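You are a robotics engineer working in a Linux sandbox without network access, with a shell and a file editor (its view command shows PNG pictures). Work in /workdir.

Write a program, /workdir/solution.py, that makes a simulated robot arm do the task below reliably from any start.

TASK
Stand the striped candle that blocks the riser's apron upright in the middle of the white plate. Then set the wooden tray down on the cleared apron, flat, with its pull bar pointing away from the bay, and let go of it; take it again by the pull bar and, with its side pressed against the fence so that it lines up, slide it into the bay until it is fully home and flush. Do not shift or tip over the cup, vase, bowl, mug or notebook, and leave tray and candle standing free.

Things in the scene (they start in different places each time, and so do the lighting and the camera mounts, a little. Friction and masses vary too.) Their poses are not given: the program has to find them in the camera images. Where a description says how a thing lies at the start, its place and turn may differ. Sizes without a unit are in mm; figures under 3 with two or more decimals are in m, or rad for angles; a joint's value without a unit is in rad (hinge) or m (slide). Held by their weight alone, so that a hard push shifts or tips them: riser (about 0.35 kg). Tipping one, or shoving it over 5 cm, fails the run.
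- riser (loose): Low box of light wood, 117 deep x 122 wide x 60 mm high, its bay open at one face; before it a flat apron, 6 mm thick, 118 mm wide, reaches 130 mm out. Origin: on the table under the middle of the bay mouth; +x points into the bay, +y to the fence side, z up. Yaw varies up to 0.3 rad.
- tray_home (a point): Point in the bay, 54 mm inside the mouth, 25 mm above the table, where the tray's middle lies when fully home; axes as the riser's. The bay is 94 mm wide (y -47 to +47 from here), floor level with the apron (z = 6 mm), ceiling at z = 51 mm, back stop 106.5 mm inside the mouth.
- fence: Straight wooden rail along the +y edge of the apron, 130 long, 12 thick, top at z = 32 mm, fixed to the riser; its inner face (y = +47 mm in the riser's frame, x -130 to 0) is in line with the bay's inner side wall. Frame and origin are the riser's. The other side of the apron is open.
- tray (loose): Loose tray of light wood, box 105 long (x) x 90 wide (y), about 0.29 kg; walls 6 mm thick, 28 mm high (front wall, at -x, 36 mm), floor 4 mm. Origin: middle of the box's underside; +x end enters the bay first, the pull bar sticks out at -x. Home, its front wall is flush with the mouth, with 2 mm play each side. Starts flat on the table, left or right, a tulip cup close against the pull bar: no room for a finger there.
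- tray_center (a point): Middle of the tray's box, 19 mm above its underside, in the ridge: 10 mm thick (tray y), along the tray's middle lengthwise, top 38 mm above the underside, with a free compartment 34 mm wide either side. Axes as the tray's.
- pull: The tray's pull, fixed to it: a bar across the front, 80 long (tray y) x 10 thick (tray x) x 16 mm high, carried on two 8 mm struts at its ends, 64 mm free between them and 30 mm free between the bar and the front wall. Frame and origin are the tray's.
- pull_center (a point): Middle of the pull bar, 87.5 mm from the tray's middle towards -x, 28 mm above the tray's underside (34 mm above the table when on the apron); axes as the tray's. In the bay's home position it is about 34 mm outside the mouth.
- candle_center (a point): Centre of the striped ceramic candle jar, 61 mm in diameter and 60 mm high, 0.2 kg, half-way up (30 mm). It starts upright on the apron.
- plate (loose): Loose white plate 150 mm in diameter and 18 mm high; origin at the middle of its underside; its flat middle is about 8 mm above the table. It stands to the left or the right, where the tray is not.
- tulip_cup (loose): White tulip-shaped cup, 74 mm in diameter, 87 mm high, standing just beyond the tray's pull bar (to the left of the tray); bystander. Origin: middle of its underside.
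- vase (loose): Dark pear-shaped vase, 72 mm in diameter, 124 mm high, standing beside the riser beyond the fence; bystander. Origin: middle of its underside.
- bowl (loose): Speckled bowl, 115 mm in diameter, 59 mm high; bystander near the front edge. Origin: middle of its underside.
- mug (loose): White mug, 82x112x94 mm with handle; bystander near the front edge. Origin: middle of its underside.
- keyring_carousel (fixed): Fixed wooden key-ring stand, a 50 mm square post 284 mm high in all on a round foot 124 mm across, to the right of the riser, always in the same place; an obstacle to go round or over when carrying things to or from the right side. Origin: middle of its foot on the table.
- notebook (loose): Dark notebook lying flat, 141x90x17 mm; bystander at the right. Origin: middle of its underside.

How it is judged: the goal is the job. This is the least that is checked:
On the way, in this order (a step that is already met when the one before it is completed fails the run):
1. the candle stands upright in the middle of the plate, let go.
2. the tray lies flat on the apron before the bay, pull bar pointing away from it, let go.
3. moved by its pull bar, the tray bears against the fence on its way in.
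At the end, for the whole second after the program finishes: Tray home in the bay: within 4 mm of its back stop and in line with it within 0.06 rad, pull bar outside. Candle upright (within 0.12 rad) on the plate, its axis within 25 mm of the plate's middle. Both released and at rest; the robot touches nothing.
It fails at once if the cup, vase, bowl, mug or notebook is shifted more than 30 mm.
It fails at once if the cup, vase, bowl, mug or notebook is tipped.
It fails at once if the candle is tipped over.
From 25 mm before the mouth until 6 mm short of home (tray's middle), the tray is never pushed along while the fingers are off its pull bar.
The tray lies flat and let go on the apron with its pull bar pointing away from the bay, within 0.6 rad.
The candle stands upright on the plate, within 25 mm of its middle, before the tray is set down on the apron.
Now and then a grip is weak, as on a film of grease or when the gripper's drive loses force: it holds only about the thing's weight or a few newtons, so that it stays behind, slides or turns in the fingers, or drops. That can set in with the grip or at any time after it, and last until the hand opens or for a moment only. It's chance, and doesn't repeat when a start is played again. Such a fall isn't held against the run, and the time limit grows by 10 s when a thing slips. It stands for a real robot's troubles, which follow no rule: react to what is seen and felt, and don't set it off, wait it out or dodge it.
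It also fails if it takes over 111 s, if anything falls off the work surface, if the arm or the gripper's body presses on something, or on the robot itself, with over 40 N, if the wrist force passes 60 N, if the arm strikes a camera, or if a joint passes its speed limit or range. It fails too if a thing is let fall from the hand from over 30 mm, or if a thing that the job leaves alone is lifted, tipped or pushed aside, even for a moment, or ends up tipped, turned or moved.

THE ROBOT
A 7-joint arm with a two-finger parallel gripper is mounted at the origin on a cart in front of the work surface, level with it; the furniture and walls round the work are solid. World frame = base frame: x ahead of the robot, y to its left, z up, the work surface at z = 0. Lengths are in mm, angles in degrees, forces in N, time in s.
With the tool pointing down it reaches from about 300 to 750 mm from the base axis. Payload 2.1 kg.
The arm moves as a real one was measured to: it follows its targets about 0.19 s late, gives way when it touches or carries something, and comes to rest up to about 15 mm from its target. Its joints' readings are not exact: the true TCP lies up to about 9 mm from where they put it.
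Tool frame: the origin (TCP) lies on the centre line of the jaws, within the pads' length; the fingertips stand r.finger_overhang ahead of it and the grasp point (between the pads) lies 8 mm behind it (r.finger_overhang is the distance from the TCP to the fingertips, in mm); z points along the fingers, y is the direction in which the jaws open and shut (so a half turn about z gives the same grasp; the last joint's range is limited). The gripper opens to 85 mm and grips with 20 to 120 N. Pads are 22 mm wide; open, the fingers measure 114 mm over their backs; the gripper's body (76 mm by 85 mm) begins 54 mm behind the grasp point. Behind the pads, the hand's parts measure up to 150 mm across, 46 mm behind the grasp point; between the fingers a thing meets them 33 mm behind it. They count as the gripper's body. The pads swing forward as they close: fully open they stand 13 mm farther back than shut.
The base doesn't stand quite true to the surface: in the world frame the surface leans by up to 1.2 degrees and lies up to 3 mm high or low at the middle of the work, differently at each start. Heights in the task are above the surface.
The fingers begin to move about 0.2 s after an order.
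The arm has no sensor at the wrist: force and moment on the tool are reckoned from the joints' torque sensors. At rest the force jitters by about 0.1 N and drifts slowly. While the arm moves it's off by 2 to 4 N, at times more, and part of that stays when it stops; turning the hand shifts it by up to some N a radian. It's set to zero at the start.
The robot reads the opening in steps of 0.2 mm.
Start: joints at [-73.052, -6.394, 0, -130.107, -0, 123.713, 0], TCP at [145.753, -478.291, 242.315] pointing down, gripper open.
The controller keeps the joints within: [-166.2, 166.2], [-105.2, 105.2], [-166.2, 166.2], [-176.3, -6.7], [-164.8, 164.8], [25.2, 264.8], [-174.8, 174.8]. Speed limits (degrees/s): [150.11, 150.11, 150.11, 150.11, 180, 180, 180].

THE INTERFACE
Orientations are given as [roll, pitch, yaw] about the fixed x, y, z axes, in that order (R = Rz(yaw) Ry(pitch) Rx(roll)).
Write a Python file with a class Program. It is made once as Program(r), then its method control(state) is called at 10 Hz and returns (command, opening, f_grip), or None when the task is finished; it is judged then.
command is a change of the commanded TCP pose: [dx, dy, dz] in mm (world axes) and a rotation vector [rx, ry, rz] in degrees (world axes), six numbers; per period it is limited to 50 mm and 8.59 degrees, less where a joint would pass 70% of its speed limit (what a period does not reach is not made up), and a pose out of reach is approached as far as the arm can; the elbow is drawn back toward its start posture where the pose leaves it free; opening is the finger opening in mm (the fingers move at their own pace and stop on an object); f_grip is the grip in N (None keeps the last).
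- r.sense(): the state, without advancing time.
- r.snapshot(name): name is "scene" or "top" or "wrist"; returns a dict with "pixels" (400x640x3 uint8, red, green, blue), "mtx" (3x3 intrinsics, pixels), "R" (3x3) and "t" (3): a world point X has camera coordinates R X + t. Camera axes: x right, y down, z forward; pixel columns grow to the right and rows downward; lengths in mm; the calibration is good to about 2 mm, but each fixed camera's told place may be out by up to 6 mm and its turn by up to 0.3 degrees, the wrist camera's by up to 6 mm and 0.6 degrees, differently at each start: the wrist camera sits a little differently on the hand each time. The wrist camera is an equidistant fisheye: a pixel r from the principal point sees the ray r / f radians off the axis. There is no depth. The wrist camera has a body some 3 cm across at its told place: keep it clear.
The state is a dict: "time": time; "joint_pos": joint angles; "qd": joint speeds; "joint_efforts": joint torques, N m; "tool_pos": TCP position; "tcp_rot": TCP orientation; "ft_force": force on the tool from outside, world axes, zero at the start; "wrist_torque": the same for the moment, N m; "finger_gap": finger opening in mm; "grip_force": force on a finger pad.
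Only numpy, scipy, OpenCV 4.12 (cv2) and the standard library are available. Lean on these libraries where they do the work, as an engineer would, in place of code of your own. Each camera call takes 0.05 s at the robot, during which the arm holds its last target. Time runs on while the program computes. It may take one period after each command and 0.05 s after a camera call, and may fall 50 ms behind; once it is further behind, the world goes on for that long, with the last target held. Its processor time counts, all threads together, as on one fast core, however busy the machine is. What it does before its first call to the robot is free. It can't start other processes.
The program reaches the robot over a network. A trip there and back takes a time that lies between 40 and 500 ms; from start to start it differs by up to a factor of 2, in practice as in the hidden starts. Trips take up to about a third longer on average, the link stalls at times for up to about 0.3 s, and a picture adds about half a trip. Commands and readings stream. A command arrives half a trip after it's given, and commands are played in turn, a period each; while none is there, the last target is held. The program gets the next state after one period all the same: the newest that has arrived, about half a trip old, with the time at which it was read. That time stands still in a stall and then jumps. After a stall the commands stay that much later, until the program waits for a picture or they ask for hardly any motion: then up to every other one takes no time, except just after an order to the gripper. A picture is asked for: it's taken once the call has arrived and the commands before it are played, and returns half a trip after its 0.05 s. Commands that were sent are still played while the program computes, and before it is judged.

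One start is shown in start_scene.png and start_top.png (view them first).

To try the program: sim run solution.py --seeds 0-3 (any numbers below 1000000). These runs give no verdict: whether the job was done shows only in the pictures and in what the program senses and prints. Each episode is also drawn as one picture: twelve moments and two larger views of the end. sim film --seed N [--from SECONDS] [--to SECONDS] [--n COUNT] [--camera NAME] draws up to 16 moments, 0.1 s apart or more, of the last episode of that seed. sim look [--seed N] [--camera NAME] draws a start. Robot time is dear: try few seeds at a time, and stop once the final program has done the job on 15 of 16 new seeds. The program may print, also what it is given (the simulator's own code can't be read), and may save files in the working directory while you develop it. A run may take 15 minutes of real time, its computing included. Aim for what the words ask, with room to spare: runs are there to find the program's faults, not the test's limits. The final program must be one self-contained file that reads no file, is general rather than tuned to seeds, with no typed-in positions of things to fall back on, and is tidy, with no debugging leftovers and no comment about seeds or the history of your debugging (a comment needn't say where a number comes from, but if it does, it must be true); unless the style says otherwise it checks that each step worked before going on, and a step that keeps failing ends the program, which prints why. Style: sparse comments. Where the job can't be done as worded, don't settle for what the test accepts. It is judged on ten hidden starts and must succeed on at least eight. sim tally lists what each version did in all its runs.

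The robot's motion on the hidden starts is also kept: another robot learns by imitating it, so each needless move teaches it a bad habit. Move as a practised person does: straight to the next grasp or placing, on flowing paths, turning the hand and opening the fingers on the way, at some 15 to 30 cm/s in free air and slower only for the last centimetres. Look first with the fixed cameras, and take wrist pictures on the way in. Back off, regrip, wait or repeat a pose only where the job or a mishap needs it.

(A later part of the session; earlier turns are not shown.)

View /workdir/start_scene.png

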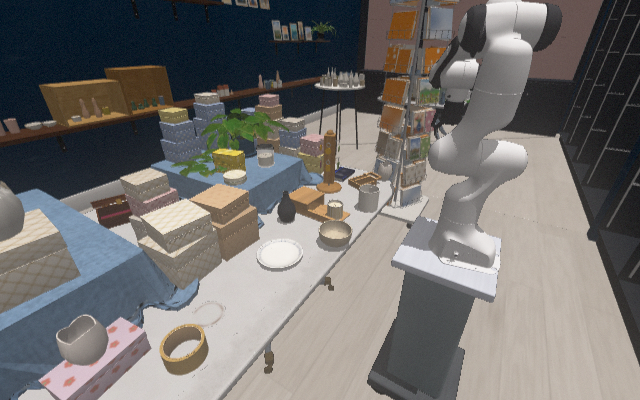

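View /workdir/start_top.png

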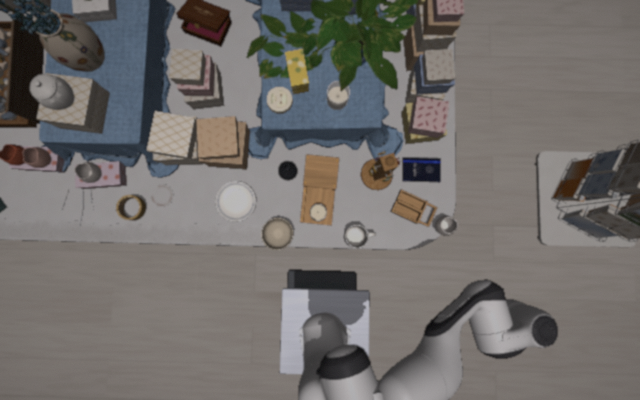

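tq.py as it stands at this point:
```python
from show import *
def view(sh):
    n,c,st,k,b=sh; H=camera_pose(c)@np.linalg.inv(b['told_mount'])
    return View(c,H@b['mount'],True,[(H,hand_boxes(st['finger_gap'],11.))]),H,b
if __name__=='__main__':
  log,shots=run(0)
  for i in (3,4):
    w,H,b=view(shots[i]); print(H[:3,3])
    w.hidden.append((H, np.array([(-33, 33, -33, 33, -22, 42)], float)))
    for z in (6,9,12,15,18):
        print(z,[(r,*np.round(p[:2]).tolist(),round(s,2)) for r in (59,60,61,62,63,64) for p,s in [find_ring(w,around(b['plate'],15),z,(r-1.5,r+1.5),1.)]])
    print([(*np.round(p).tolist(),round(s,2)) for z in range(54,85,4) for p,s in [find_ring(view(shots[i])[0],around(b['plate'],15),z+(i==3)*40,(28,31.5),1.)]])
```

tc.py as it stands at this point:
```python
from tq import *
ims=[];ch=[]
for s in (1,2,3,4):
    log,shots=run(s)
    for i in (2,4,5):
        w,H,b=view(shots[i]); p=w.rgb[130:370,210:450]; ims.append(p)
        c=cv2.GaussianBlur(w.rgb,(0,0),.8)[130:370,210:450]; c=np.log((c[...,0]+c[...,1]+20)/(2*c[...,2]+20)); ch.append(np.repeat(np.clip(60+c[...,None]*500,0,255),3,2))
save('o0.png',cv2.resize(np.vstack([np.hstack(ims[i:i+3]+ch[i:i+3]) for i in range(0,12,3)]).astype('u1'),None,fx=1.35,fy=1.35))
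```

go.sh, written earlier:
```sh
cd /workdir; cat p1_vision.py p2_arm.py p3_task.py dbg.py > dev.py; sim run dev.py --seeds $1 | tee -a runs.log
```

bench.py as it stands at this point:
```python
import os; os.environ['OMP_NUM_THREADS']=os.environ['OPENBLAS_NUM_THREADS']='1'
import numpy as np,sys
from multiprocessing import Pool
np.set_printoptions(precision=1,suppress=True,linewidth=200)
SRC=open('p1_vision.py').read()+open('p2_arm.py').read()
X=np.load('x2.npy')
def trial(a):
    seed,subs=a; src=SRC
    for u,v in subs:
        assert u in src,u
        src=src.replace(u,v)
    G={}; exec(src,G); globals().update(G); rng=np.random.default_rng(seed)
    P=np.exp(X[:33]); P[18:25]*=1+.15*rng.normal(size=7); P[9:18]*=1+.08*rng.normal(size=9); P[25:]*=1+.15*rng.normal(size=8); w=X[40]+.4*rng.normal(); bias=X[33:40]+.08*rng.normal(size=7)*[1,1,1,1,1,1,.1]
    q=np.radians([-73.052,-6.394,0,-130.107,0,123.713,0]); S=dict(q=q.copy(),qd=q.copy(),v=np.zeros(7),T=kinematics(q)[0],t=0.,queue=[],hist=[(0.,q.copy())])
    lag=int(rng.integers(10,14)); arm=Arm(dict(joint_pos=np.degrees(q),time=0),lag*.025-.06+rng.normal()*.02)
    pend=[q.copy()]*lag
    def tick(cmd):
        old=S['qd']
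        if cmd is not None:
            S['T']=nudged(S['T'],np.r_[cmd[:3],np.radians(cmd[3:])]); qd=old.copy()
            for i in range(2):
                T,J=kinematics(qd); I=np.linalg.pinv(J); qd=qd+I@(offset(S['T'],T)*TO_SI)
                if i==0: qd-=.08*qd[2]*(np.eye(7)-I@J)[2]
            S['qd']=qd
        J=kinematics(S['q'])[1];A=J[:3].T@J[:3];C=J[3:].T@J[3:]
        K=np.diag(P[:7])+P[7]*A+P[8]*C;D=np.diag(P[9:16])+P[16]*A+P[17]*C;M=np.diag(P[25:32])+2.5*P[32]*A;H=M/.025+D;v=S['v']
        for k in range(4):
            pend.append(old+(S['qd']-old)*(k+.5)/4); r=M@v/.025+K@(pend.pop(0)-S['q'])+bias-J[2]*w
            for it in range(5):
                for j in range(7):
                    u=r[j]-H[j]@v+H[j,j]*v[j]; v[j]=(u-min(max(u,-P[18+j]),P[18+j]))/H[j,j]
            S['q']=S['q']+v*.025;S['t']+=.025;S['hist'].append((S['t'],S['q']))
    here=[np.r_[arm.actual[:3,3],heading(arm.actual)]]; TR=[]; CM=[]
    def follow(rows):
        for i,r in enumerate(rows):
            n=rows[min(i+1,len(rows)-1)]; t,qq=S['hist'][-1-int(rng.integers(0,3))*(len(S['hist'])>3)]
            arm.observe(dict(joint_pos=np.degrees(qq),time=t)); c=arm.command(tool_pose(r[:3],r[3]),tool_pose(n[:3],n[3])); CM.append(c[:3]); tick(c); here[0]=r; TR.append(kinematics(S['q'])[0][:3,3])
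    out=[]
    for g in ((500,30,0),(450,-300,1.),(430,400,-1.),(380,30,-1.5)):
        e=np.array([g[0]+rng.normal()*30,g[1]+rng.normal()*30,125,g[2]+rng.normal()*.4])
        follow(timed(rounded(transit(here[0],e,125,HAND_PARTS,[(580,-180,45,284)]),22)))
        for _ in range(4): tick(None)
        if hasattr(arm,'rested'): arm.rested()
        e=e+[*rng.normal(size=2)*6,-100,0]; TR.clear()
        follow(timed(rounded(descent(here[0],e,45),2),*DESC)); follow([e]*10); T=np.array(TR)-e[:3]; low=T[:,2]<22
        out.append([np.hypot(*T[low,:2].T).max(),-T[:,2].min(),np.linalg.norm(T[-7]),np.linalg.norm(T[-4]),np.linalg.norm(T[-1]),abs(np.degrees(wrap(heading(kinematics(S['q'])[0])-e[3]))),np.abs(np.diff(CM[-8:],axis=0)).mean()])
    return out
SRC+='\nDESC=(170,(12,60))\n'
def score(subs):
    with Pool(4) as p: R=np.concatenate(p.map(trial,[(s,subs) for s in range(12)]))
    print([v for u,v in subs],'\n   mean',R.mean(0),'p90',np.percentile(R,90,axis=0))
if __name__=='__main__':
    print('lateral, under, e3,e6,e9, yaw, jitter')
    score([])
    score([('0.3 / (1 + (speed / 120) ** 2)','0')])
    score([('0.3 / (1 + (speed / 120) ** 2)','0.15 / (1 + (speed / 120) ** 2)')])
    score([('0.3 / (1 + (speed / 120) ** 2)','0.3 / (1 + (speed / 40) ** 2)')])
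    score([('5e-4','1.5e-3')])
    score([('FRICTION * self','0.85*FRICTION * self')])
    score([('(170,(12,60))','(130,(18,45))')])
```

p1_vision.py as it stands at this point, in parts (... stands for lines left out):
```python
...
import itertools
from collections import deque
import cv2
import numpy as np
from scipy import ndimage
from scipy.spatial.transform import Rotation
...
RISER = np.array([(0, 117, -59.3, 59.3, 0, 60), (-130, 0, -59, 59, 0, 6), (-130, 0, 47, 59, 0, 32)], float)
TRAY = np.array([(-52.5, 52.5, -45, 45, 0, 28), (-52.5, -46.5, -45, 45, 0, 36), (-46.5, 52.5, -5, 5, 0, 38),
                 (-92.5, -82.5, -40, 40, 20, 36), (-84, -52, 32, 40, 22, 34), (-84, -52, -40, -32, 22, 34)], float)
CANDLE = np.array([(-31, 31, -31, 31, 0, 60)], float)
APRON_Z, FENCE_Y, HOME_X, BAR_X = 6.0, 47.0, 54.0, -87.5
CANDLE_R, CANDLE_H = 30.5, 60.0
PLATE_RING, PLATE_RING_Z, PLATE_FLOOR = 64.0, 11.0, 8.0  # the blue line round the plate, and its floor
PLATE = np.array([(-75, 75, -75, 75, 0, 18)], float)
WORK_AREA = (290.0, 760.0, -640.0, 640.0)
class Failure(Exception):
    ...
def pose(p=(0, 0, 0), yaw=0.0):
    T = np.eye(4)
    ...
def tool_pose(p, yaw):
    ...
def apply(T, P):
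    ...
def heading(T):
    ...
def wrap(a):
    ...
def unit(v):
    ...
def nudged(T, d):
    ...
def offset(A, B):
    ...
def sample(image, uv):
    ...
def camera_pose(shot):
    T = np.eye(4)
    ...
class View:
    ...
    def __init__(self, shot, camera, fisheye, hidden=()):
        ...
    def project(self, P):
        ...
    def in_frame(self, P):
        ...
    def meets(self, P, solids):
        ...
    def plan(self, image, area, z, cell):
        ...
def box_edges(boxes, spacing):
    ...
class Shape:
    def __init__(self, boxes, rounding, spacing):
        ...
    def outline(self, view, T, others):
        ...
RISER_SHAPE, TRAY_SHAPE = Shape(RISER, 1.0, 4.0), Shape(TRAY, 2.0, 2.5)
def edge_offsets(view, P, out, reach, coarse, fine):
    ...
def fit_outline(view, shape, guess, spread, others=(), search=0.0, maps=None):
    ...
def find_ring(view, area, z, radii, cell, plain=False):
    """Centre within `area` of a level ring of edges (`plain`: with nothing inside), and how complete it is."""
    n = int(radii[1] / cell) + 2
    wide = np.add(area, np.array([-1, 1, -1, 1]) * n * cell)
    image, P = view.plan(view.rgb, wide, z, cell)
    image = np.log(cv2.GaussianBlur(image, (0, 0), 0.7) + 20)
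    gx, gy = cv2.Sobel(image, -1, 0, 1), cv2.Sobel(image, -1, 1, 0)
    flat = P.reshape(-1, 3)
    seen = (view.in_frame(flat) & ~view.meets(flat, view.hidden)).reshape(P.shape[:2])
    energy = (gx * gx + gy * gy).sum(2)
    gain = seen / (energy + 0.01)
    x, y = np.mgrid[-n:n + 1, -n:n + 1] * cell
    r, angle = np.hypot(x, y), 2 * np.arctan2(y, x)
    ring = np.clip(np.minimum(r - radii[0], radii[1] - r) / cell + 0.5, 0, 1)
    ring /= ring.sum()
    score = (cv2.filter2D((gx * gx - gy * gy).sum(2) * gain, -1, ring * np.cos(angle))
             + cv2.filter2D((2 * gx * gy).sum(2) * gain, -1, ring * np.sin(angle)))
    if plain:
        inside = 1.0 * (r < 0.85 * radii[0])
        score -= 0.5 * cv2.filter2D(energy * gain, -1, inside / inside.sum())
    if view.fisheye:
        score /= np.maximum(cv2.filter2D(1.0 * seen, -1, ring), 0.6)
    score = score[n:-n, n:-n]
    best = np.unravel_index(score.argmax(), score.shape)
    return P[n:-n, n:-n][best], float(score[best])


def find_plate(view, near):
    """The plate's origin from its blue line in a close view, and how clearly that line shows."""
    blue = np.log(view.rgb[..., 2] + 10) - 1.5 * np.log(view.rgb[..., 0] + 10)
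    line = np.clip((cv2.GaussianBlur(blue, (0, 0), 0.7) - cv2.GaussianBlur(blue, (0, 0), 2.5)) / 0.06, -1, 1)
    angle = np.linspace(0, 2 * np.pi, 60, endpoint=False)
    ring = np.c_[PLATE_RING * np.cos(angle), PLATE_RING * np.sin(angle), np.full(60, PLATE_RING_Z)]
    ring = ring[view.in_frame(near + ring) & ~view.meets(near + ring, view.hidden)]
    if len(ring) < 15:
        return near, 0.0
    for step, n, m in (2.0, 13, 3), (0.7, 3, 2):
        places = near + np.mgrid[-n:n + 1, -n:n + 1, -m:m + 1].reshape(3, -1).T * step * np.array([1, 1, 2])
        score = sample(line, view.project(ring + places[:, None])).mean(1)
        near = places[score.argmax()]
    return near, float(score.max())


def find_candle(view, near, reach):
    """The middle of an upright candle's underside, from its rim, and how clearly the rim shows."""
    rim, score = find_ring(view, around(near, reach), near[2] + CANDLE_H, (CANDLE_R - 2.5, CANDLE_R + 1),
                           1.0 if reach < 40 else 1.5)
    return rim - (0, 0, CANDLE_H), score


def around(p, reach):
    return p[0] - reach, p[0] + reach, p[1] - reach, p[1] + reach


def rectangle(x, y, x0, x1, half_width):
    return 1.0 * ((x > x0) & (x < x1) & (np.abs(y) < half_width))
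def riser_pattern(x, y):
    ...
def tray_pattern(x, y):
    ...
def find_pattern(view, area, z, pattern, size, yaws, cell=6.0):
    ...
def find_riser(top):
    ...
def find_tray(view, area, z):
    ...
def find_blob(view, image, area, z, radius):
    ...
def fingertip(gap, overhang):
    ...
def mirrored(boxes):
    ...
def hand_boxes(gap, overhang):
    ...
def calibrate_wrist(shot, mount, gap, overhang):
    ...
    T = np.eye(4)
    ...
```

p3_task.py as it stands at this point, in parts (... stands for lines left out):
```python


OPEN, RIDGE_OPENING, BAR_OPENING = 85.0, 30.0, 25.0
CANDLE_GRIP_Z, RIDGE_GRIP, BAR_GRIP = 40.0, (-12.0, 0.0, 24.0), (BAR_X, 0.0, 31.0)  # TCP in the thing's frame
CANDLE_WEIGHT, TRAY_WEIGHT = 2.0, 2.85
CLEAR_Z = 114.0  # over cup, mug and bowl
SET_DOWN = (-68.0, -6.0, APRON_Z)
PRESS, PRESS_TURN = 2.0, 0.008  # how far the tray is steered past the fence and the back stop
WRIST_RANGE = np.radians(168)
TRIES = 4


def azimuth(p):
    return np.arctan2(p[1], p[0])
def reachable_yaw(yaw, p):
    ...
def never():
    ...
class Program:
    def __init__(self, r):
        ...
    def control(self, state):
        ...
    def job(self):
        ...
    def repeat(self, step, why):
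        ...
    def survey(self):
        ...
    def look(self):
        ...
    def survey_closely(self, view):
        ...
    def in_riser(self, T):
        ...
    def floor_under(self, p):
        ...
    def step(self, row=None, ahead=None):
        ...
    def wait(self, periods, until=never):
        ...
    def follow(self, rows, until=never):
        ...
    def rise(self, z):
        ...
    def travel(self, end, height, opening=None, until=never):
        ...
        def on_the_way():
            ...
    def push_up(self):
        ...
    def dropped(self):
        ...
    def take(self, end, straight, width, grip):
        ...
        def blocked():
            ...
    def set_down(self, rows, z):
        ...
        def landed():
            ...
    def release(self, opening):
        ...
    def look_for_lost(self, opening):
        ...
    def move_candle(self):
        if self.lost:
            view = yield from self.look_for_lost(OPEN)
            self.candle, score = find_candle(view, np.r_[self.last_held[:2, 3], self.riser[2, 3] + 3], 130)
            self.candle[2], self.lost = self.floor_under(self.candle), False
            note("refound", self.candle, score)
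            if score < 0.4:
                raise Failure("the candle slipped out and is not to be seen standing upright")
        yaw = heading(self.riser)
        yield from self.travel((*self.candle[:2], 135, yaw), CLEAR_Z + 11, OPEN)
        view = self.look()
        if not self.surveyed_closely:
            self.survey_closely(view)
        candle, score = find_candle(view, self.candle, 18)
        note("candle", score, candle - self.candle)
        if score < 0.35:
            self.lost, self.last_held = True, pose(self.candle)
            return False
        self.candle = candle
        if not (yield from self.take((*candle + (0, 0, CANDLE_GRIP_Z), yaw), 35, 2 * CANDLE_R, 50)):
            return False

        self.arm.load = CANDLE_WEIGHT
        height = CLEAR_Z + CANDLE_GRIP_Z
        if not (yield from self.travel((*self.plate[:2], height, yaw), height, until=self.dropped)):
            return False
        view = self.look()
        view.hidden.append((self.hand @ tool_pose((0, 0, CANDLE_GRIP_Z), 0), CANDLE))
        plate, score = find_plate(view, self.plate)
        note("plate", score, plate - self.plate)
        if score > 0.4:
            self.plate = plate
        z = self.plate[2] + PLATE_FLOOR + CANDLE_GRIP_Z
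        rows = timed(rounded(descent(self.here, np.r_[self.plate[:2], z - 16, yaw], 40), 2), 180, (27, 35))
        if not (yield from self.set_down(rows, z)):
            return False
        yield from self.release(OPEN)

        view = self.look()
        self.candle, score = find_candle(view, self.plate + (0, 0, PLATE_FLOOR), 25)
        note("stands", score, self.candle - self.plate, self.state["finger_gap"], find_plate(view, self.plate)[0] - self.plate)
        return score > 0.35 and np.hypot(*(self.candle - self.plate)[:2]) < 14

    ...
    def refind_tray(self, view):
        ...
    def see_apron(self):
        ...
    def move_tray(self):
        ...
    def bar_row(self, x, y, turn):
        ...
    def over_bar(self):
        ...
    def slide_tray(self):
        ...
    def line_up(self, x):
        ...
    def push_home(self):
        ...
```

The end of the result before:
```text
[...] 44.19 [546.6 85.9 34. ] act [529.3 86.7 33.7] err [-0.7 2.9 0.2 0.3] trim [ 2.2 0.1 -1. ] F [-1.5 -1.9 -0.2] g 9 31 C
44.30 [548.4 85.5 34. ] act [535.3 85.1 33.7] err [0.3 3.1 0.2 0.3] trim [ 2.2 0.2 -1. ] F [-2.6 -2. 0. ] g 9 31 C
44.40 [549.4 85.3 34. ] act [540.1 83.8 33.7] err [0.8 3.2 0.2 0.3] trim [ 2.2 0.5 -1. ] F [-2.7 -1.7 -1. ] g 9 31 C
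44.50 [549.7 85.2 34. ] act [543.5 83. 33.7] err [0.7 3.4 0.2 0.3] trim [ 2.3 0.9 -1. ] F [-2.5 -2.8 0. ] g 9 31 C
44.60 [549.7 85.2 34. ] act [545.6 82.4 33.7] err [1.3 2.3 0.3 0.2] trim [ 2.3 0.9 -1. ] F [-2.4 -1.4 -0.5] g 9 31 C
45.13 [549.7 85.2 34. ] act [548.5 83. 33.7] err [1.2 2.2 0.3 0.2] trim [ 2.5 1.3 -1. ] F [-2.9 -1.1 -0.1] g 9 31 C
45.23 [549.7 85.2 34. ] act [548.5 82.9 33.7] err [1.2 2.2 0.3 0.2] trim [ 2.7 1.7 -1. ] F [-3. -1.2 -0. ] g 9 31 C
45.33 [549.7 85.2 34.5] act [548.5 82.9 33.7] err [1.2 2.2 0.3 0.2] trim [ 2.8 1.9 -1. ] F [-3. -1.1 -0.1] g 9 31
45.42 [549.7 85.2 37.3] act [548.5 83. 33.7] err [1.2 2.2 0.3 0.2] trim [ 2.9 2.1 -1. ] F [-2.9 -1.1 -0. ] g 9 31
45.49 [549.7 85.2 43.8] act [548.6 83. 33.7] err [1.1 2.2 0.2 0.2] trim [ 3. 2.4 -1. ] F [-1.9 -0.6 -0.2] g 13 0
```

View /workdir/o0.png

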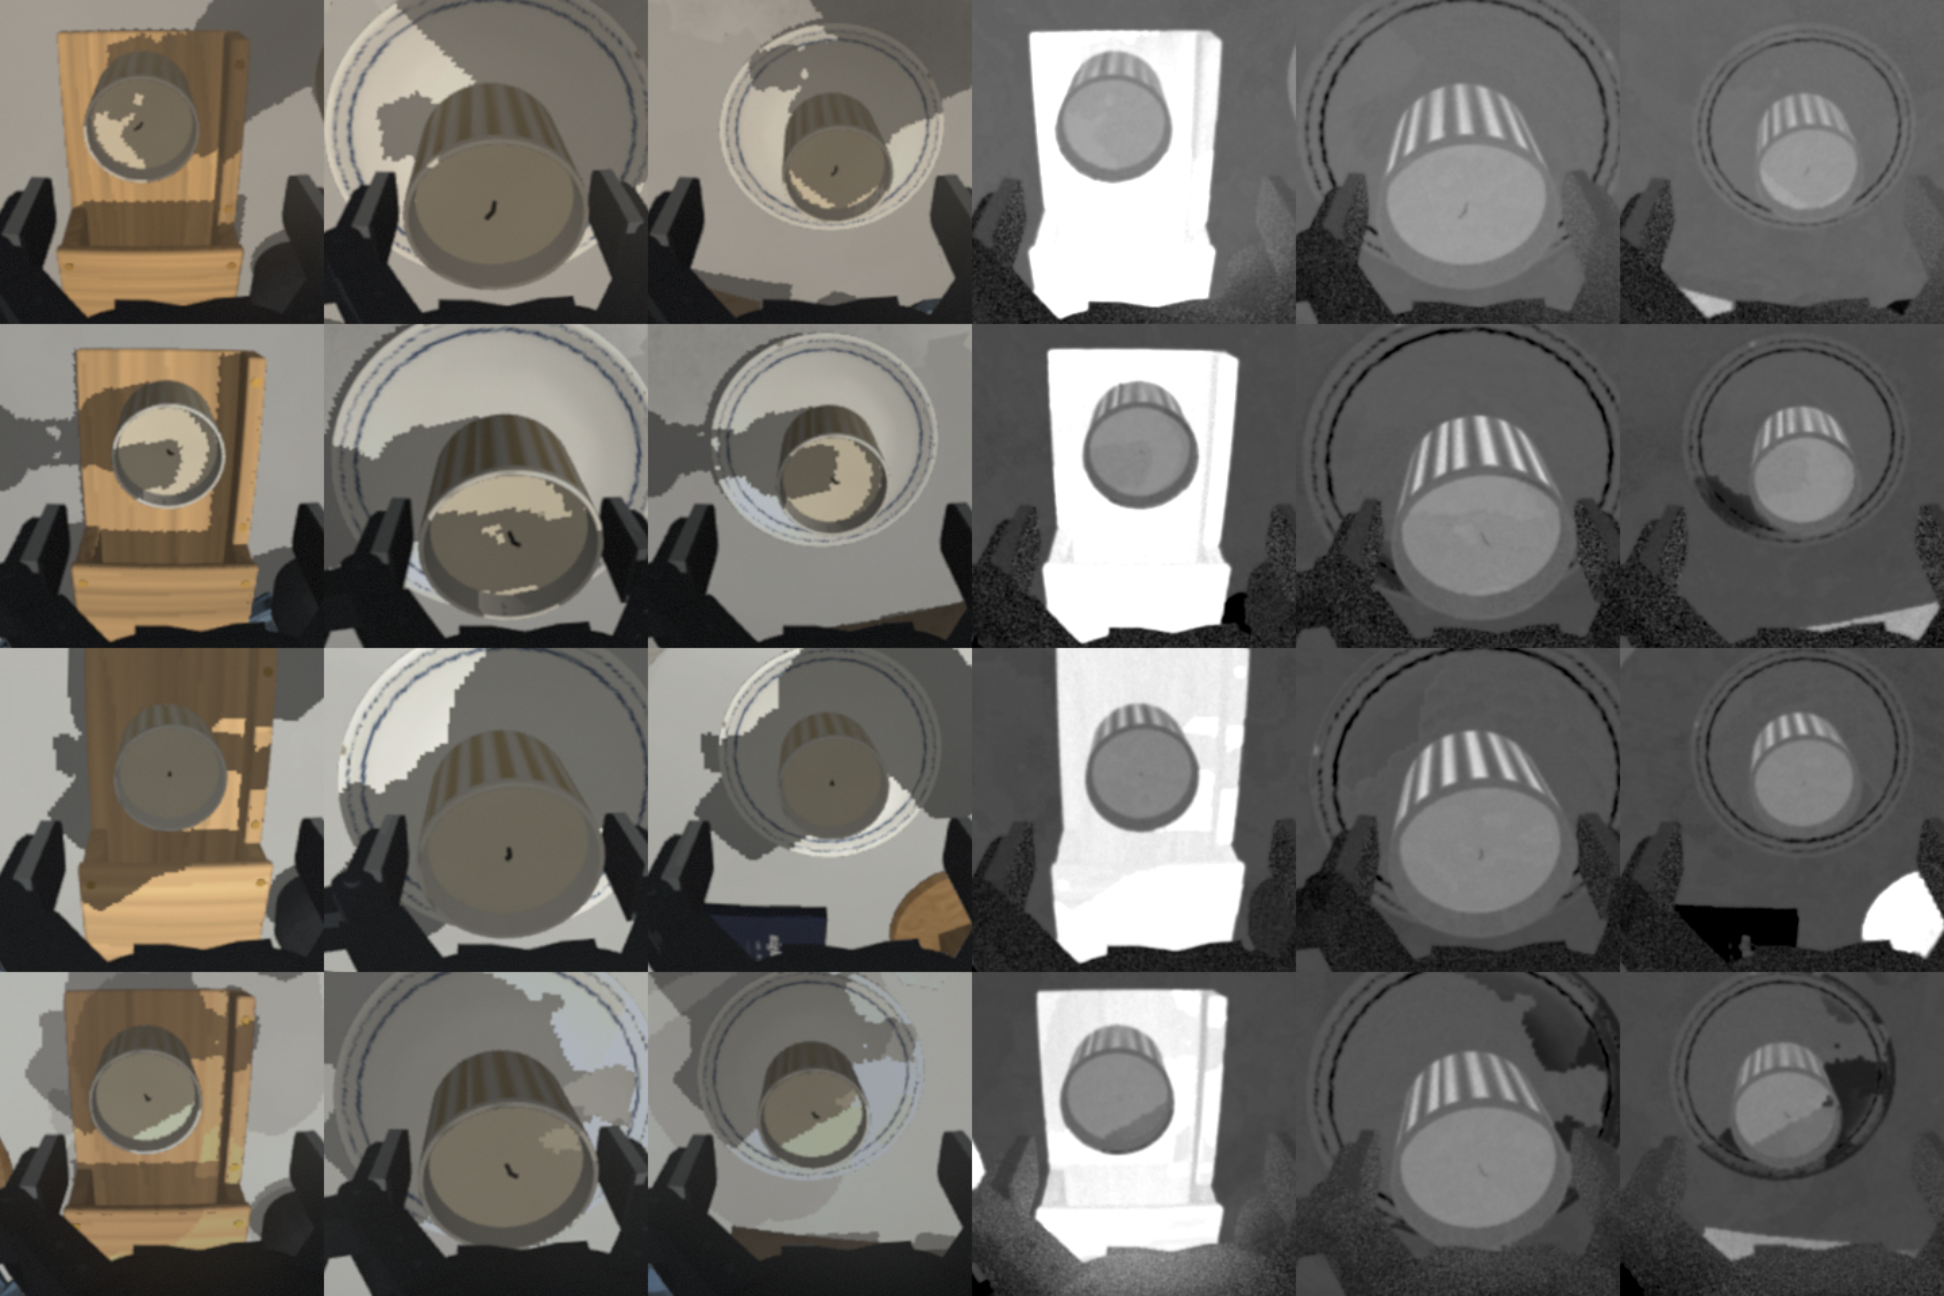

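```bash
cd /workdir; python3 - <<'E'
s=open('p1_vision.py').read()
a=s.index("def find_plate("); b=s.index("def around(")
s=s[:a]+'''def circle(radius, z):
    angle = np.linspace(0, 2 * np.pi, 48, endpoint=False)
    return np.c_[radius * np.cos(angle), radius * np.sin(angle), np.full(48, z)]


def best_place(score, near, grids):
    """The place that scores best on ever finer grids of (step, steps aside, steps up and down)."""
    for step, n, m in grids:
        places = near + np.mgrid[-n:n + 1, -n:n + 1, -m:m + 1].reshape(3, -1).T * step * np.array([1, 1, 2])
        scores = score(places[:, None])
        near = places[scores.argmax()]
    return near, float(scores.max())


def find_plate(view, near):
    """The plate's origin from its blue line in a close view, and how clearly that line shows."""
    blue = np.log(view.rgb[..., 2] + 10) - 1.5 * np.log(view.rgb[..., 0] + 10)
    line = np.clip((cv2.GaussianBlur(blue, (0, 0), 0.7) - cv2.GaussianBlur(blue, (0, 0), 2.5)) / 0.06, -1, 1)
    ring = circle(PLATE_RING, PLATE_RING_Z)
    ring = ring[view.in_frame(near + ring) & ~view.meets(near + ring, view.hidden)]
    if len(ring) < 12:
        return near, 0.0
    return best_place(lambda p: sample(line, view.project(ring + p)).mean(1), near, [(2.0, 13, 3), (0.7, 3, 2)])


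def find_candle(view, near, reach):
    """The middle of an upright candle's underside, from its yellow wax in a grey rim, and how clearly that shows."""
    rgb = cv2.GaussianBlur(view.rgb, (0, 0), 0.8)
    yellow = np.log((rgb[..., 0] + rgb[..., 1] + 20) / (2 * rgb[..., 2] + 20))
    wax, rim = circle(CANDLE_R - 7, CANDLE_H - 5), circle(CANDLE_R - 1, CANDLE_H)

    def score(p):
        step = sample(yellow, view.project(wax + p)) - sample(yellow, view.project(rim + p))
        return (np.tanh(step / 0.06) * (step < 0.25)).mean(1)

    return best_place(score, near, [(2.5, int(reach / 2.5), 0), (0.7, 4, 0)])


'''+s[b:]
s=s.replace('''    if view.fisheye:
        score /= np.maximum(cv2.filter2D(1.0 * seen, -1, ring), 0.6)
''','')
open('p1_vision.py','w').write(s)
E
cat > tc.py <<'E'
from tq import *
ims=[]
for s in (1,2,3,4):
    log,shots=run(s)
    for i in (2,3,4,5):
        w,H,b=view(shots[i]); near=np.r_[H[:2,3],{2:b['riser'][2,3]+6,3:H[2,3]-40}.get(i,b['plate'][2]+8)]
        if i==2: near[2]=shots[3][4]['riser'][2,3]+6
        t=time.time();p,sc=find_candle(w,near,25);t1=time.time();p2,sc2=find_candle(w,near,130);t2=time.time()
        print(s,i,p-near,'%.2f'%sc,p2-p,'none: %.2f'%find_candle(w,near-[100,0,0],60)[1],'%.2f %.2f'%(t1-t,t2-t1), p-b['plate'] if i>3 else '')
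        im=big(w);draw(im,w,circ(p+[0,0,60],30.5));ims.append(im[280:720,440:880])
save('o0.png',np.vstack([np.hstack(ims[i:i+4]) for i in range(0,16,4)]))
E
python3 tc.py
```

View /workdir/o0.png

```text
1 2 [  7.5 -10.7   0. ] 0.69 [0. 0. 0.] none: 0.28 0.02 0.45 
1 3 [-2.5 -0.7  0. ] 0.75 [0. 0. 0.] none: 0.29 0.01 0.52 
1 4 [-3.2 -1.1  0. ] 0.71 [0. 0. 0.] none: 0.31 0.01 0.12 [-2.54 -1.17  8.  ]
1 5 [23.2 20.7  0. ] 0.79 [0. 0. 0.] none: 0.25 0.01 0.11 [-0.77 -1.79  8.  ]
2 2 [ 5.  -3.9  0. ] 0.84 [0. 0. 0.] none: 0.33 0.01 0.19 
2 3 [-2.5  0.   0. ] 0.86 [0. 0. 0.] none: 0.35 0.01 0.14 
2 4 [-4.6  0.   0. ] 0.75 [0. 0. 0.] none: 0.37 0.01 0.11 [-4.12  0.98  8.  ]
2 5 [18.9  0.7  0. ] 0.88 [0. 0. 0.] none: 0.29 0.01 0.10 [-0.31  0.35  8.  ]
3 2 [ 9.3 -0.7  0. ] 0.73 [0. 0. 0.] none: 0.36 0.01 0.31 
3 3 [-2.5 -0.7  0. ] 0.80 [0. 0. 0.] none: 0.30 0.01 0.18 
3 4 [-2.5  0.   0. ] 0.74 [0. 0. 0.] none: 0.33 0.01 0.17 [-2.23  0.09  8.  ]
3 5 [13.2  7.5  0. ] 0.82 [0. 0. 0.] none: 0.29 0.01 0.18 [-1.47 -2.04  8.  ]
4 2 [ 11.4 -13.2   0. ] 0.68 [  56.8 -100.     0. ] none: 0.28 0.01 0.22 
4 3 [-0.7 -0.7  0. ] 0.83 [-83.6 -86.1   0. ] none: 0.25 0.01 0.10 
4 4 [-2.1  0.   0. ] 0.82 [0. 0. 0.] none: 0.39 0.01 0.10 [-1.05  0.76  8.  ]
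4 5 [17.5 -0.7  0. ] 0.84 [0. 0. 0.] none: 0.15 0.01 0.10 [2.37 0.72 8.  ]
```

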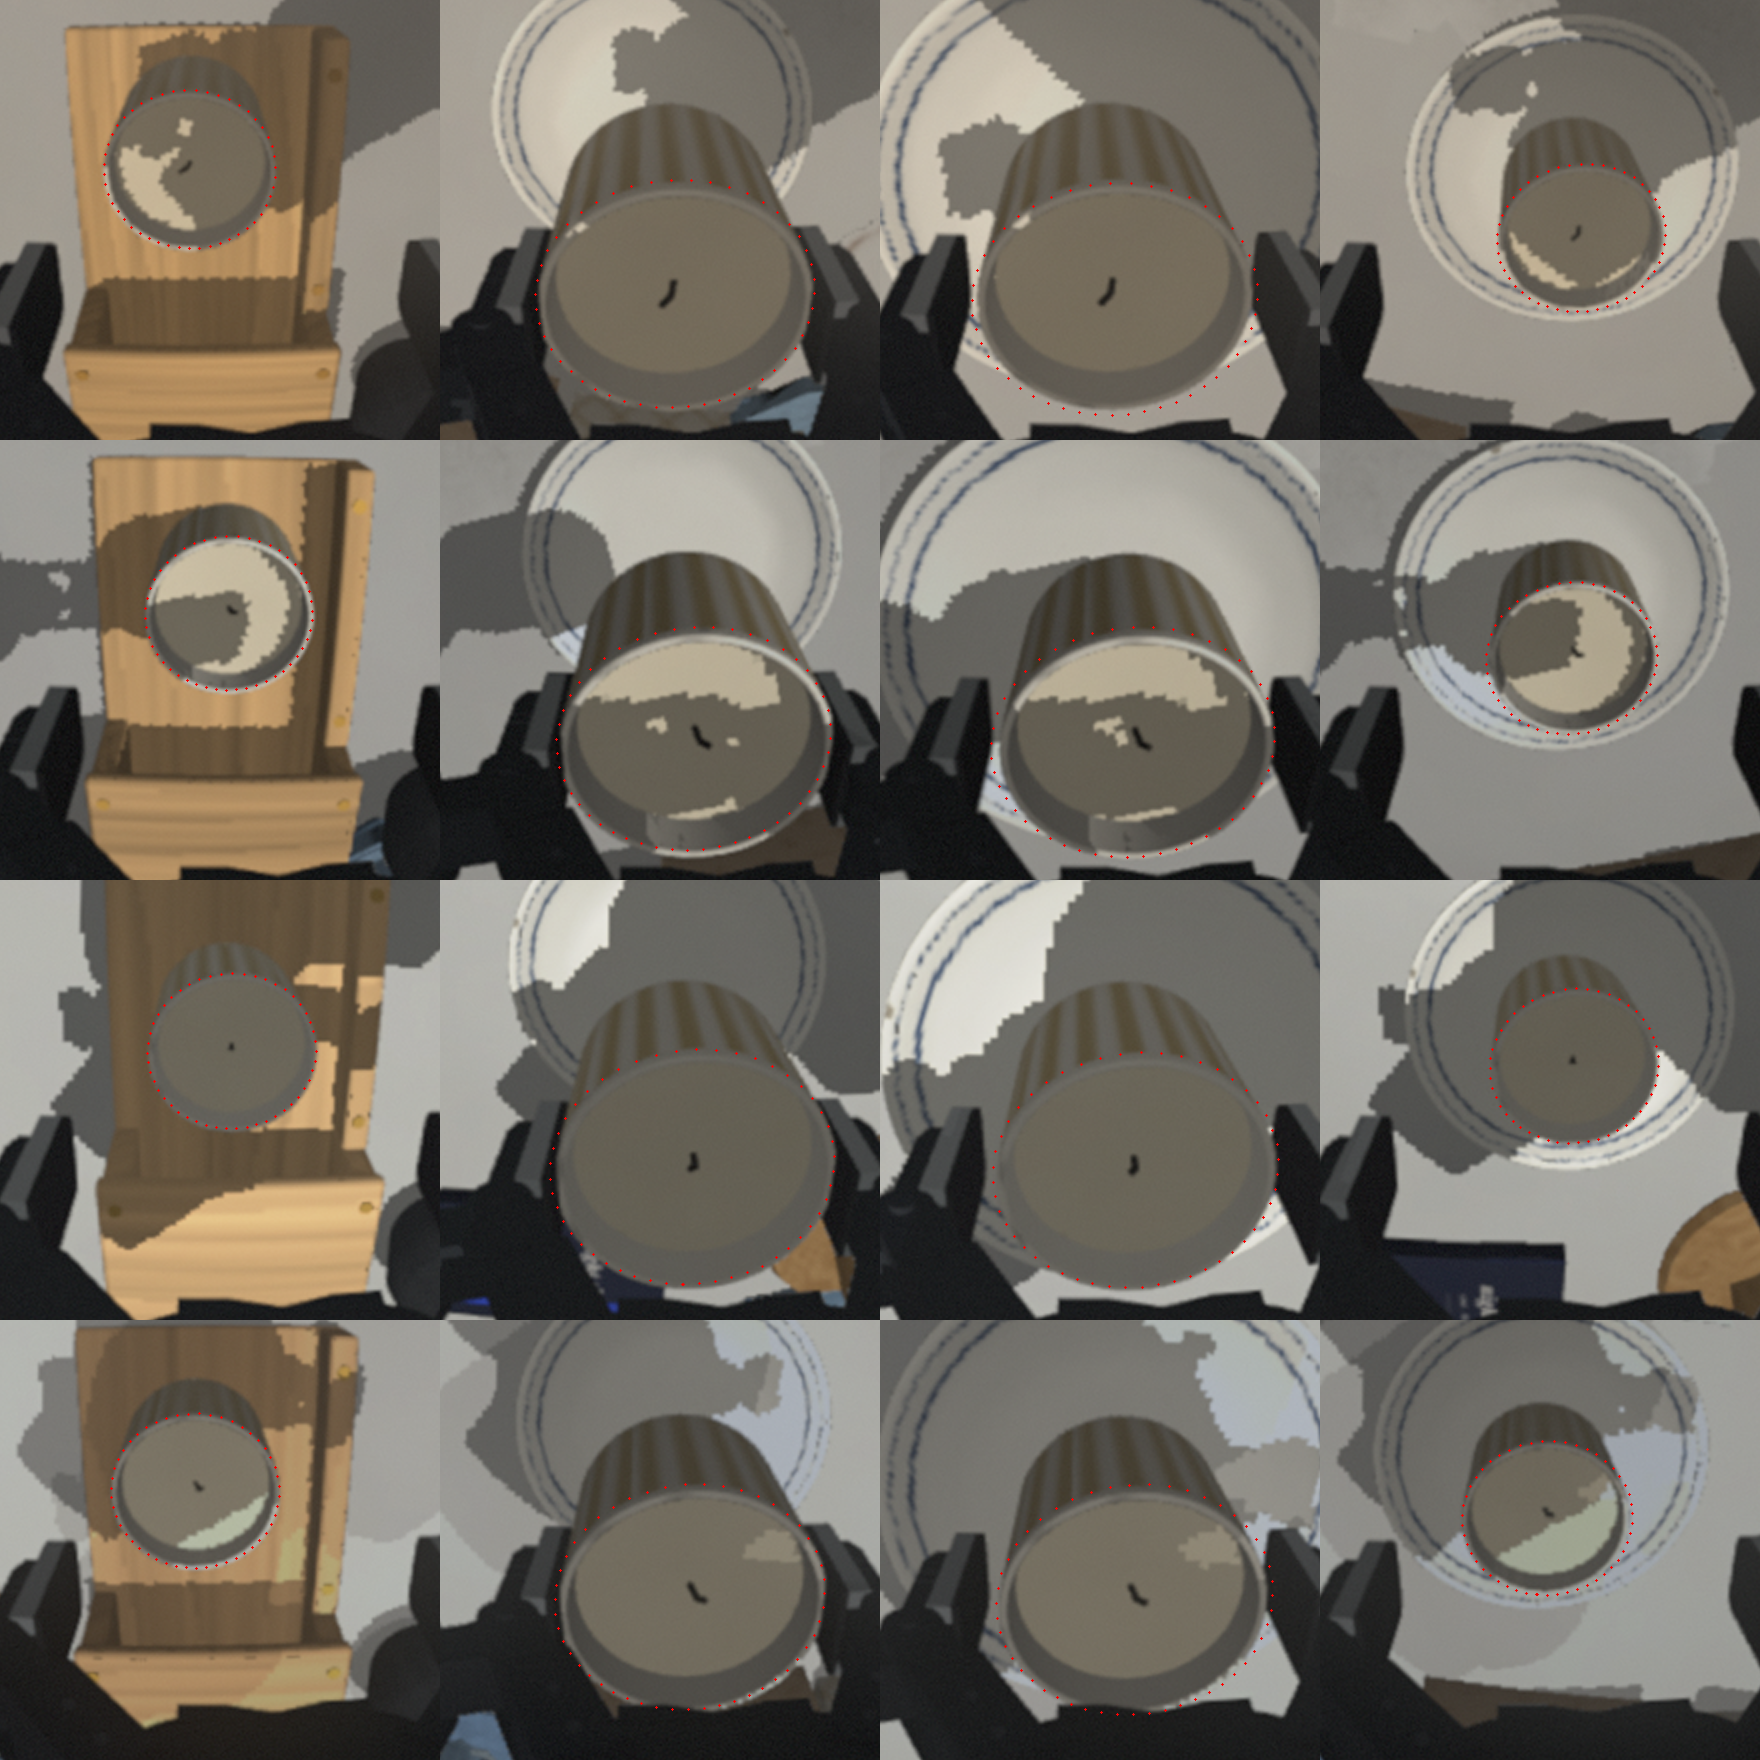

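```bash
cd /workdir; python3 - <<'E'
s=open('p1_vision.py').read()
a=s.index("def best_place("); b=s.index("def find_plate(")
s=s[:a]+'''def best_place(score, near, grids):
    """The place that scores best on ever finer grids of (step, steps aside, steps up and down)."""
    best = np.array([near])
    for step, n, m in grids:
        shifts = np.mgrid[-n:n + 1, -n:n + 1, -m:m + 1].reshape(3, -1).T * step * np.array([1, 1, 2])
        places = (best[:, None] + shifts).reshape(-1, 3)
        scores = score(places[:, None])
        best = places[np.argsort(-scores)[:max(3, len(places) // 200)]]
    return best[0], float(scores.max())


'''+s[b:]
s=s.replace("(0.7, 4, 0)]","(0.7, 2, 0)]").replace("(0.7, 3, 2)]","(0.7, 2, 1)]").replace("np.log((rgb[..., 0] + rgb[..., 1] + 20) / (2 * rgb[..., 2] + 20))\n","np.log((rgb[..., 0] + rgb[..., 1] + 20) / (2 * rgb[..., 2] + 20))\n    yellow[rgb.max(2) < 40] = 1\n")
open('p1_vision.py','w').write(s)
s=open('p3_task.py').read()
s=s.replace("if score < 0.35:","if score < 0.45:").replace("return score > 0.35","return score > 0.45").replace("PRESS, PRESS_TURN = 2.0","PRESS, PRESS_TURN = 1.7").replace(''', find_plate(view, self.plate)[0] - self.plate)''',')')
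open('p3_task.py','w').write(s)
E
python3 tc.py | cut -c1-80; bash go.sh 3-8
```

```text
1 2 [  7.5 -10.7   0. ] 0.69 [0. 0. 0.] none: 0.28 0.03 0.58 
1 3 [-2.5 -0.7  0. ] 0.75 [0. 0. 0.] none: 0.30 0.03 0.15 
1 4 [-3.2 -1.1  0. ] 0.71 [-0.4  0.   0. ] none: 0.32 0.02 0.19 [-2.54 -1.17  8.
1 5 [23.2 20.7  0. ] 0.79 [0. 0. 0.] none: 0.25 0.03 0.24 [-0.77 -1.79  8.  ]
2 2 [ 5.  -3.6  0. ] 0.85 [0. 0. 0.] none: 0.33 0.03 0.23 
2 3 [-2.5  0.   0. ] 0.86 [0. 0. 0.] none: 0.37 0.03 0.22 
2 4 [-4.3 -0.7  0. ] 0.75 [0. 0. 0.] none: 0.37 0.03 0.21 [-3.82  0.28  8.  ]
2 5 [18.6  1.1  0. ] 0.88 [0. 0. 0.] none: 0.29 0.03 0.18 [-0.61  0.75  8.  ]
3 2 [ 9.3 -0.7  0. ] 0.73 [0. 0. 0.] none: 0.41 0.03 0.18 
3 3 [-3.2  0.   0. ] 0.80 [0. 0. 0.] none: 0.30 0.03 0.18 
3 4 [-2.5  0.   0. ] 0.74 [0. 0. 0.] none: 0.33 0.04 0.21 [-2.23  0.09  8.  ]
3 5 [13.6  7.5  0. ] 0.83 [0. 0. 0.] none: 0.18 0.04 0.20 [-1.07 -2.04  8.  ]
4 2 [ 11.1 -13.2   0. ] 0.68 [0. 0. 0.] none: 0.29 0.04 0.28 
4 3 [-0.7 -0.7  0. ] 0.83 [-83.2 -86.1   0. ] none: 0.25 0.03 0.20 
4 4 [-1.8 -0.7  0. ] 0.69 [0. 0. 0.] none: 0.37 0.04 0.22 [-0.75  0.06  8.  ]
4 5 [17.5 -0.7  0. ] 0.84 [0. 0. 0.] none: 0.15 0.03 0.25 [2.37 0.72 8.  ]
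seed 3: ran (32.71 s, 0.17 s of it while the program computed)
  peaks (forces smoothed over 0.04 s; joint_speed as a share of its limit): {'wrist_N': 9.43, 'joint_speed': 0.42}
  printed:
    4.0 riser 1.0 [516.22  66.83  -5.3   -0.01  -0.29   2.91] [ 5.23 -0.22 -5.3 ]
    4.0 candle 0.71 [3.6 0.7 0. ]
    5.3 take [1.2 0.5 0.8] 0.77
    6.0 closed 59.2 54.16 [ 0.26  1.4  -0.64]
    9.1 plate 1.0 [-4.  -1.3  0. ]
    10.8 landed False [-2.04  1.11 -0.87] [-2.6  -3.91 -3.37 -4.1  -2.12 -3.02 -3.44  4.7 ]
    11.5 stands 0.75 [-1.8  0.   8. ] 85.08
    16.0 tray 1.0 [498.49 475.88  -2.45  -0.3    0.05 107.23] [ 3.52  0.77  2.85 -0.3   0.05  0.66]
    17.3 take [2.22 1.55 2.05] -0.33
    18.0 closed 8.69 68.44 [1.3  1.39 0.21]
    21.7 landed False [-1.3   1.47  5.18] [-1.42 -3.09 -3.74 -4.05 -4.98 -4.12 -3.47 -0.34]
    24.6 apron 0.82 0.97 [514.31  68.05  -4.93  -0.03  -0.4    3.03] tray [-61.71  -4.52   5.93  -0.27] hand [-154.89   -7.56   85.31  -90.41]
    25.6 take [ 2.32 -0.52 -1.75] -0.46
    26.2 closed 9.31 29.58 [ 1.74 -0.73  0.17]
    27.2 apron 0.94 1.0 [513.82  69.35  -4.86  -0.03  -0.43   2.93] tray [-53.66  -0.47   5.98   0.24] hand [-141.42   -0.52   37.37  -89.43]
    29.6 apron 0.96 0.0 [515.86  67.98  -4.09  -0.03  -0.53   2.62] tray [54.  2.  6. -0.] hand [-34.57   2.29  37.59 -89.52]
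    key 51338 delay 2.67 mount [0.53 0.18 2.16]
seed 4: ran (32.5 s, 0.37 s of it while the program computed)
  peaks (forces smoothed over 0.04 s; joint_speed as a share of its limit): {'wrist_N': 9.5, 'joint_speed': 0.59}
  printed:
    4.0 riser 0.99 [561.07 -15.8    1.02  -0.05   0.04   7.04] [ 9.8  -7.31  1.03]
    4.0 candle 0.69 [ 2.5 -3.9  0. ]
    5.3 take [1.06 0.07 1.45] 0.5
    6.0 closed 59.2 55.03 [ 1.15  1.58 -0.22]
    9.0 plate 0.96 [4.  7.3 2.6]
    10.7 landed False [-0.12 -0.46 -3.05] [-1.28 -1.1  -0.75 -0.55 -0.69 -0.28  2.28  4.13]
    11.4 stands 0.69 [-1.8  0.7  8. ] 84.87
    15.3 tray 0.88 [ 411.26 -311.43    3.19    0.19    0.13   83.83] [-5.04 -1.17  2.16  0.19  0.13  0.6 ]
    16.6 take [2.59 0.05 3.21] 0.46
    17.2 closed 8.9 68.4 [ 0.98 -1.83  0.93]
    20.5 landed False [-1.75 -1.52  1.96] [-1.02 -1.89 -3.67 -3.08 -2.59 -2.22 -2.22  7.64]
    23.5 apron 0.95 0.87 [559.54 -14.57   0.75  -0.02   0.15   7.24] tray [-66.62  -9.39   5.98   0.03] hand [-155.92   -6.5    85.82  -90.7 ]
    24.5 take [2.28 0.11 3.15] -0.33
    25.0 closed 9.31 21.64 [ 1.82  0.14 -0.04]
    26.2 apron 0.99 0.77 [560.27 -11.01   0.98  -0.04   0.08   6.78] tray [-57.42   0.87   5.99   0.28] hand [-145.16   -0.93   37.09  -89.09]
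    28.6 apron 0.94 0.0 [563.28  -7.68   0.08  -0.17   0.16   7.24] tray [54.  2.  6.  0.] hand [-36.6    0.88  36.55 -89.99]
    29.4 apron 0.95 0.0 [563.77  -6.67  -0.2   -0.29   0.19   7.48] tray [54.  2.  6.  0.] hand [-34.18   0.92  36.81 -89.89]
    key 53522 delay 3.06 mount [ 0.62  0.15 -5.02]
seed 5: ran (31.62 s, 0.18 s of it while the program computed)
  peaks (forces smoothed over 0.04 s; joint_speed as a share of its limit): {'wrist_N': 10.88, 'joint_speed': 0.56}
  printed:
    4.1 riser 1.0 [559.62 -31.13  -5.39   0.    -0.01  -7.56] [ 5.05 -6.46 -5.39]
    4.1 candle 0.54 [-1.1  0.7  0. ]
    5.4 take [0.51 0.08 1.54] -0.96
    6.0 closed 59.2 45.22 [ 0.44  1.42 -0.36]
    8.6 plate 0.94 [ 0.  -1.3  8. ]
    10.3 landed False [-1.4   0.01 -2.54] [-1.69 -1.1  -1.27 -1.38 -1.43 -2.01 -1.67  9.06]
    11.1 stands 0.69 [-2.5  0.   8. ] 85.08
    14.6 tray 0.88 [ 450.04 -320.78   -9.69   -0.04   -0.46   65.21] [-6.03 -3.35 -4.29 -0.04 -0.46  0.86]
    16.0 take [ 2.08 -0.19 -1.63] 1.64
    16.7 closed 8.69 69.96 [ 0.59 -2.33  0.61]
    20.3 landed False [-1.58 -1.98  1.09] [-2.77 -2.17 -2.84 -2.9  -2.22 -2.62 -1.14  2.74]
    23.4 apron 0.95 0.69 [559.29 -31.11  -4.81  -0.05  -0.22  -7.83] tray [-64.51  -8.79   5.97   0.13] hand [-156.14   -4.72   85.55  -89.99]
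    24.4 take [1.99 1.07 0.78] -0.69
    25.0 closed 9.31 31.96 [ 1.49 -1.   -0.04]
    26.1 apron 0.95 0.94 [559.52 -28.39  -4.75  -0.06  -0.24  -8.12] tray [-55.59   1.35   5.99   0.22] hand [-143.97    1.25   37.3   -89.19]
    28.5 apron 0.97 0.0 [559.97 -29.77  -4.53   0.02  -0.28  -8.28] tray [54.  2.  6.  0.] hand [-33.78   1.63  36.48 -89.81]
    key 53053 delay 2.89 mount [ 3.24  1.41 -2.54]
seed 6: ran (34.14 s, 0.23 s of it while the program computed)
  peaks (forces smoothed over 0.04 s; joint_speed as a share of its limit): {'wrist_N': 9.53, 'joint_speed': 0.4}
  printed:
    4.5 riser 1.0 [571.59 101.55   0.12  -0.04  -0.02  -4.21] [ 4.49 -3.91  0.13]
    4.5 candle 0.46 [-1.1  0.   0. ]
    5.8 take [ 1.23 -0.06  2.  ] 0.87
    6.5 closed 59.41 55.34 [ 0.07  1.37 -0.2 ]
    9.6 plate 0.97 [9.3 6.  6.6]
    11.3 landed False [-1.1  -1.81 -2.26] [-0.7  -1.8  -2.14 -1.94 -1.79 -1.33 -1.05  5.77]
    12.0 stands 0.82 [-3.9 -0.7  8. ] 84.87
    16.4 tray 0.97 [ 441.31 -302.64    0.12    0.1     0.22   49.83] [-8.38  1.07 -0.01  0.1   0.22  0.44]
    17.7 take [ 1.95 -0.49 -2.02] -1.01
    18.4 closed 8.69 70.06 [ 0.5  -2.32  0.85]
    22.6 landed False [-0.95 -2.13  0.09] [-2.63 -3.53 -3.21 -2.1  -1.95 -1.93 -0.35  2.6 ]
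    25.8 apron 0.97 0.98 [569.73 102.04   0.04  -0.03   0.03  -4.01] tray [-64.06  -8.68   5.97  -0.37] hand [-154.36   -6.74   85.45  -90.78]
    26.7 take [ 2.19 -0.12 -1.9 ] 1.48
    27.3 closed 9.31 33.08 [ 1.89 -1.19  0.04]
    28.5 apron 1.0 0.92 [570.15 104.43   0.19  -0.04  -0.01  -4.17] tray [-57.77   1.49   5.99   0.38] hand [-145.86    1.34   37.01  -89.36]
    30.8 apron 0.92 0.0 [569.52 102.29  -0.6   -0.16   0.07  -4.3 ] tray [54.  2.  6.  0.] hand [-32.52   2.    36.19 -89.8 ]
    key 24376 delay 3.17 mount [0.1  1.79 4.06]
seed 7: ran (32.62 s, 0.1 s of it while the program computed)
  peaks (forces smoothed over 0.04 s; joint_speed as a share of its limit): {'wrist_N': 10.51, 'joint_speed': 0.4}
  printed:
    4.1 riser 1.0 [590.67  84.27  -1.07  -0.02  -0.14  -9.1 ] [ 3.21 -5.87 -1.07]
    4.1 candle 0.77 [ 0.  -1.1  0. ]
    5.4 take [ 1.14 -0.85 -0.63] -0.44
    6.0 closed 60.03 40.51 [ 0.19  1.3  -0.22]
    9.0 plate 0.99 [4.7 3.4 8. ]
    10.6 landed False [-0.32 -1.3  -1.61] [-0.99 -1.34 -2.08 -2.88 -1.35 -1.15 -1.2   5.34]
    11.2 stands 0.81 [-3.6  0.7  8. ] 83.21
    15.7 tray 0.97 [ 455.94 -342.49   -6.84   -0.06   -0.56   15.58] [-8.19 -2.98 -5.77 -0.05 -0.56  1.25]
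    17.1 take [ 2.29 -0.93  1.3 ] -0.36
    17.7 closed 8.69 69.73 [ 0.22 -2.44  0.17]
    21.6 landed False [-1.08 -1.44  2.24] [-3.1  -3.96 -3.88 -2.87 -3.02  0.02 -1.13  2.48]
    24.6 apron 0.75 0.98 [587.97  83.63  -0.73  -0.05  -0.25  -9.36] tray [-64.6   -7.37   5.96   0.24] hand [-153.73   -6.15   85.49  -90.28]
    25.6 take [1.49 0.69 0.35] 0.13
    26.1 closed 9.31 23.17 [ 1.35 -0.42  0.16]
    27.1 apron 0.89 0.92 [589.92  87.76  -0.73  -0.05  -0.25  -9.6 ] tray [-59.57   0.74   6.     0.45] hand [-147.24    0.25   37.29  -89.21]
    29.5 apron 0.73 0.0 [591.31  85.71  -0.05   0.01  -0.34  -9.48] tray [54.  2.  6.  0.] hand [-33.86   1.73  36.87 -89.79]
    key 30327 delay 2.33 mount [ 0.17 -1.56  1.15]
seed 8: ran (32.77 s, 0.17 s of it while the program computed)
  peaks (forces smoothed over 0.04 s; joint_speed as a share of its limit): {'wrist_N': 9.63, 'joint_speed': 0.39}
  printed:
    4.1 riser 1.0 [567.65  40.35  -2.88  -0.02  -0.02  10.17] [ 5.58 -3.19 -2.88]
    4.1 candle 0.71 [ 1.8 -1.8  0. ]
    5.4 take [ 1.35 -0.34  1.45] 1.42
    6.0 closed 59.41 54.75 [ 0.65  1.71 -0.64]
    9.0 plate 0.99 [-6.7 -6.   5.4]
    10.6 landed False [-1.77  0.84 -1.8 ] [-2.71 -2.76 -1.02 -0.8  -1.49 -1.52 -1.58  1.89]
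    11.2 stands 0.77 [0.  0.7 8. ] 85.08
    15.5 tray 0.96 [389.58 419.16  -2.97   0.09  -0.1  151.85] [ 0.23  0.26 -0.08  0.09 -0.09  1.19]
    16.9 take [2.8  0.62 1.5 ] 0.76
    17.5 closed 8.69 69.93 [0.63 1.74 0.69]
    21.9 landed False [-1.15  1.05  0.96] [-2.82 -3.63 -3.31 -3.32 -3.37 -2.59 -1.13  2.68]
    24.9 apron 0.97 0.93 [567.04  39.35  -2.2   -0.07  -0.24  10.07] tray [-63.42  -4.98   5.95  -0.21] hand [-155.15   -5.03   85.39  -89.83]
    25.9 take [2.26 0.99 1.87] 0.81
    26.4 closed 9.11 32.43 [1.62 0.83 0.1 ]
    27.4 apron 0.91 0.89 [566.57  42.19  -1.97  -0.09  -0.31  10.07] tray [-55.23   1.12   5.99   0.07] hand [-143.15   -0.2    36.9   -89.39]
    29.7 apron 0.96 0.0 [567.9   43.85  -2.86  -0.23  -0.24  10.51] tray [54.  2.  6. -0.] hand [-34.01   0.61  36.72 -89.8 ]
    key 49753 delay 2.44 mount [-1.3  -1.58  1.39]
seed 3 drawn, picture: /workdir/pics/film_32_3.png
seed 4 drawn, picture: /workdir/pics/film_32_4.png
seed 5 drawn, picture: /workdir/pics/film_32_5.png
seed 6 drawn, picture: /workdir/pics/film_32_6.png
seed 7 drawn, picture: /workdir/pics/film_32_7.png
seed 8 drawn, picture: /workdir/pics/film_32_8.png
6 run
```

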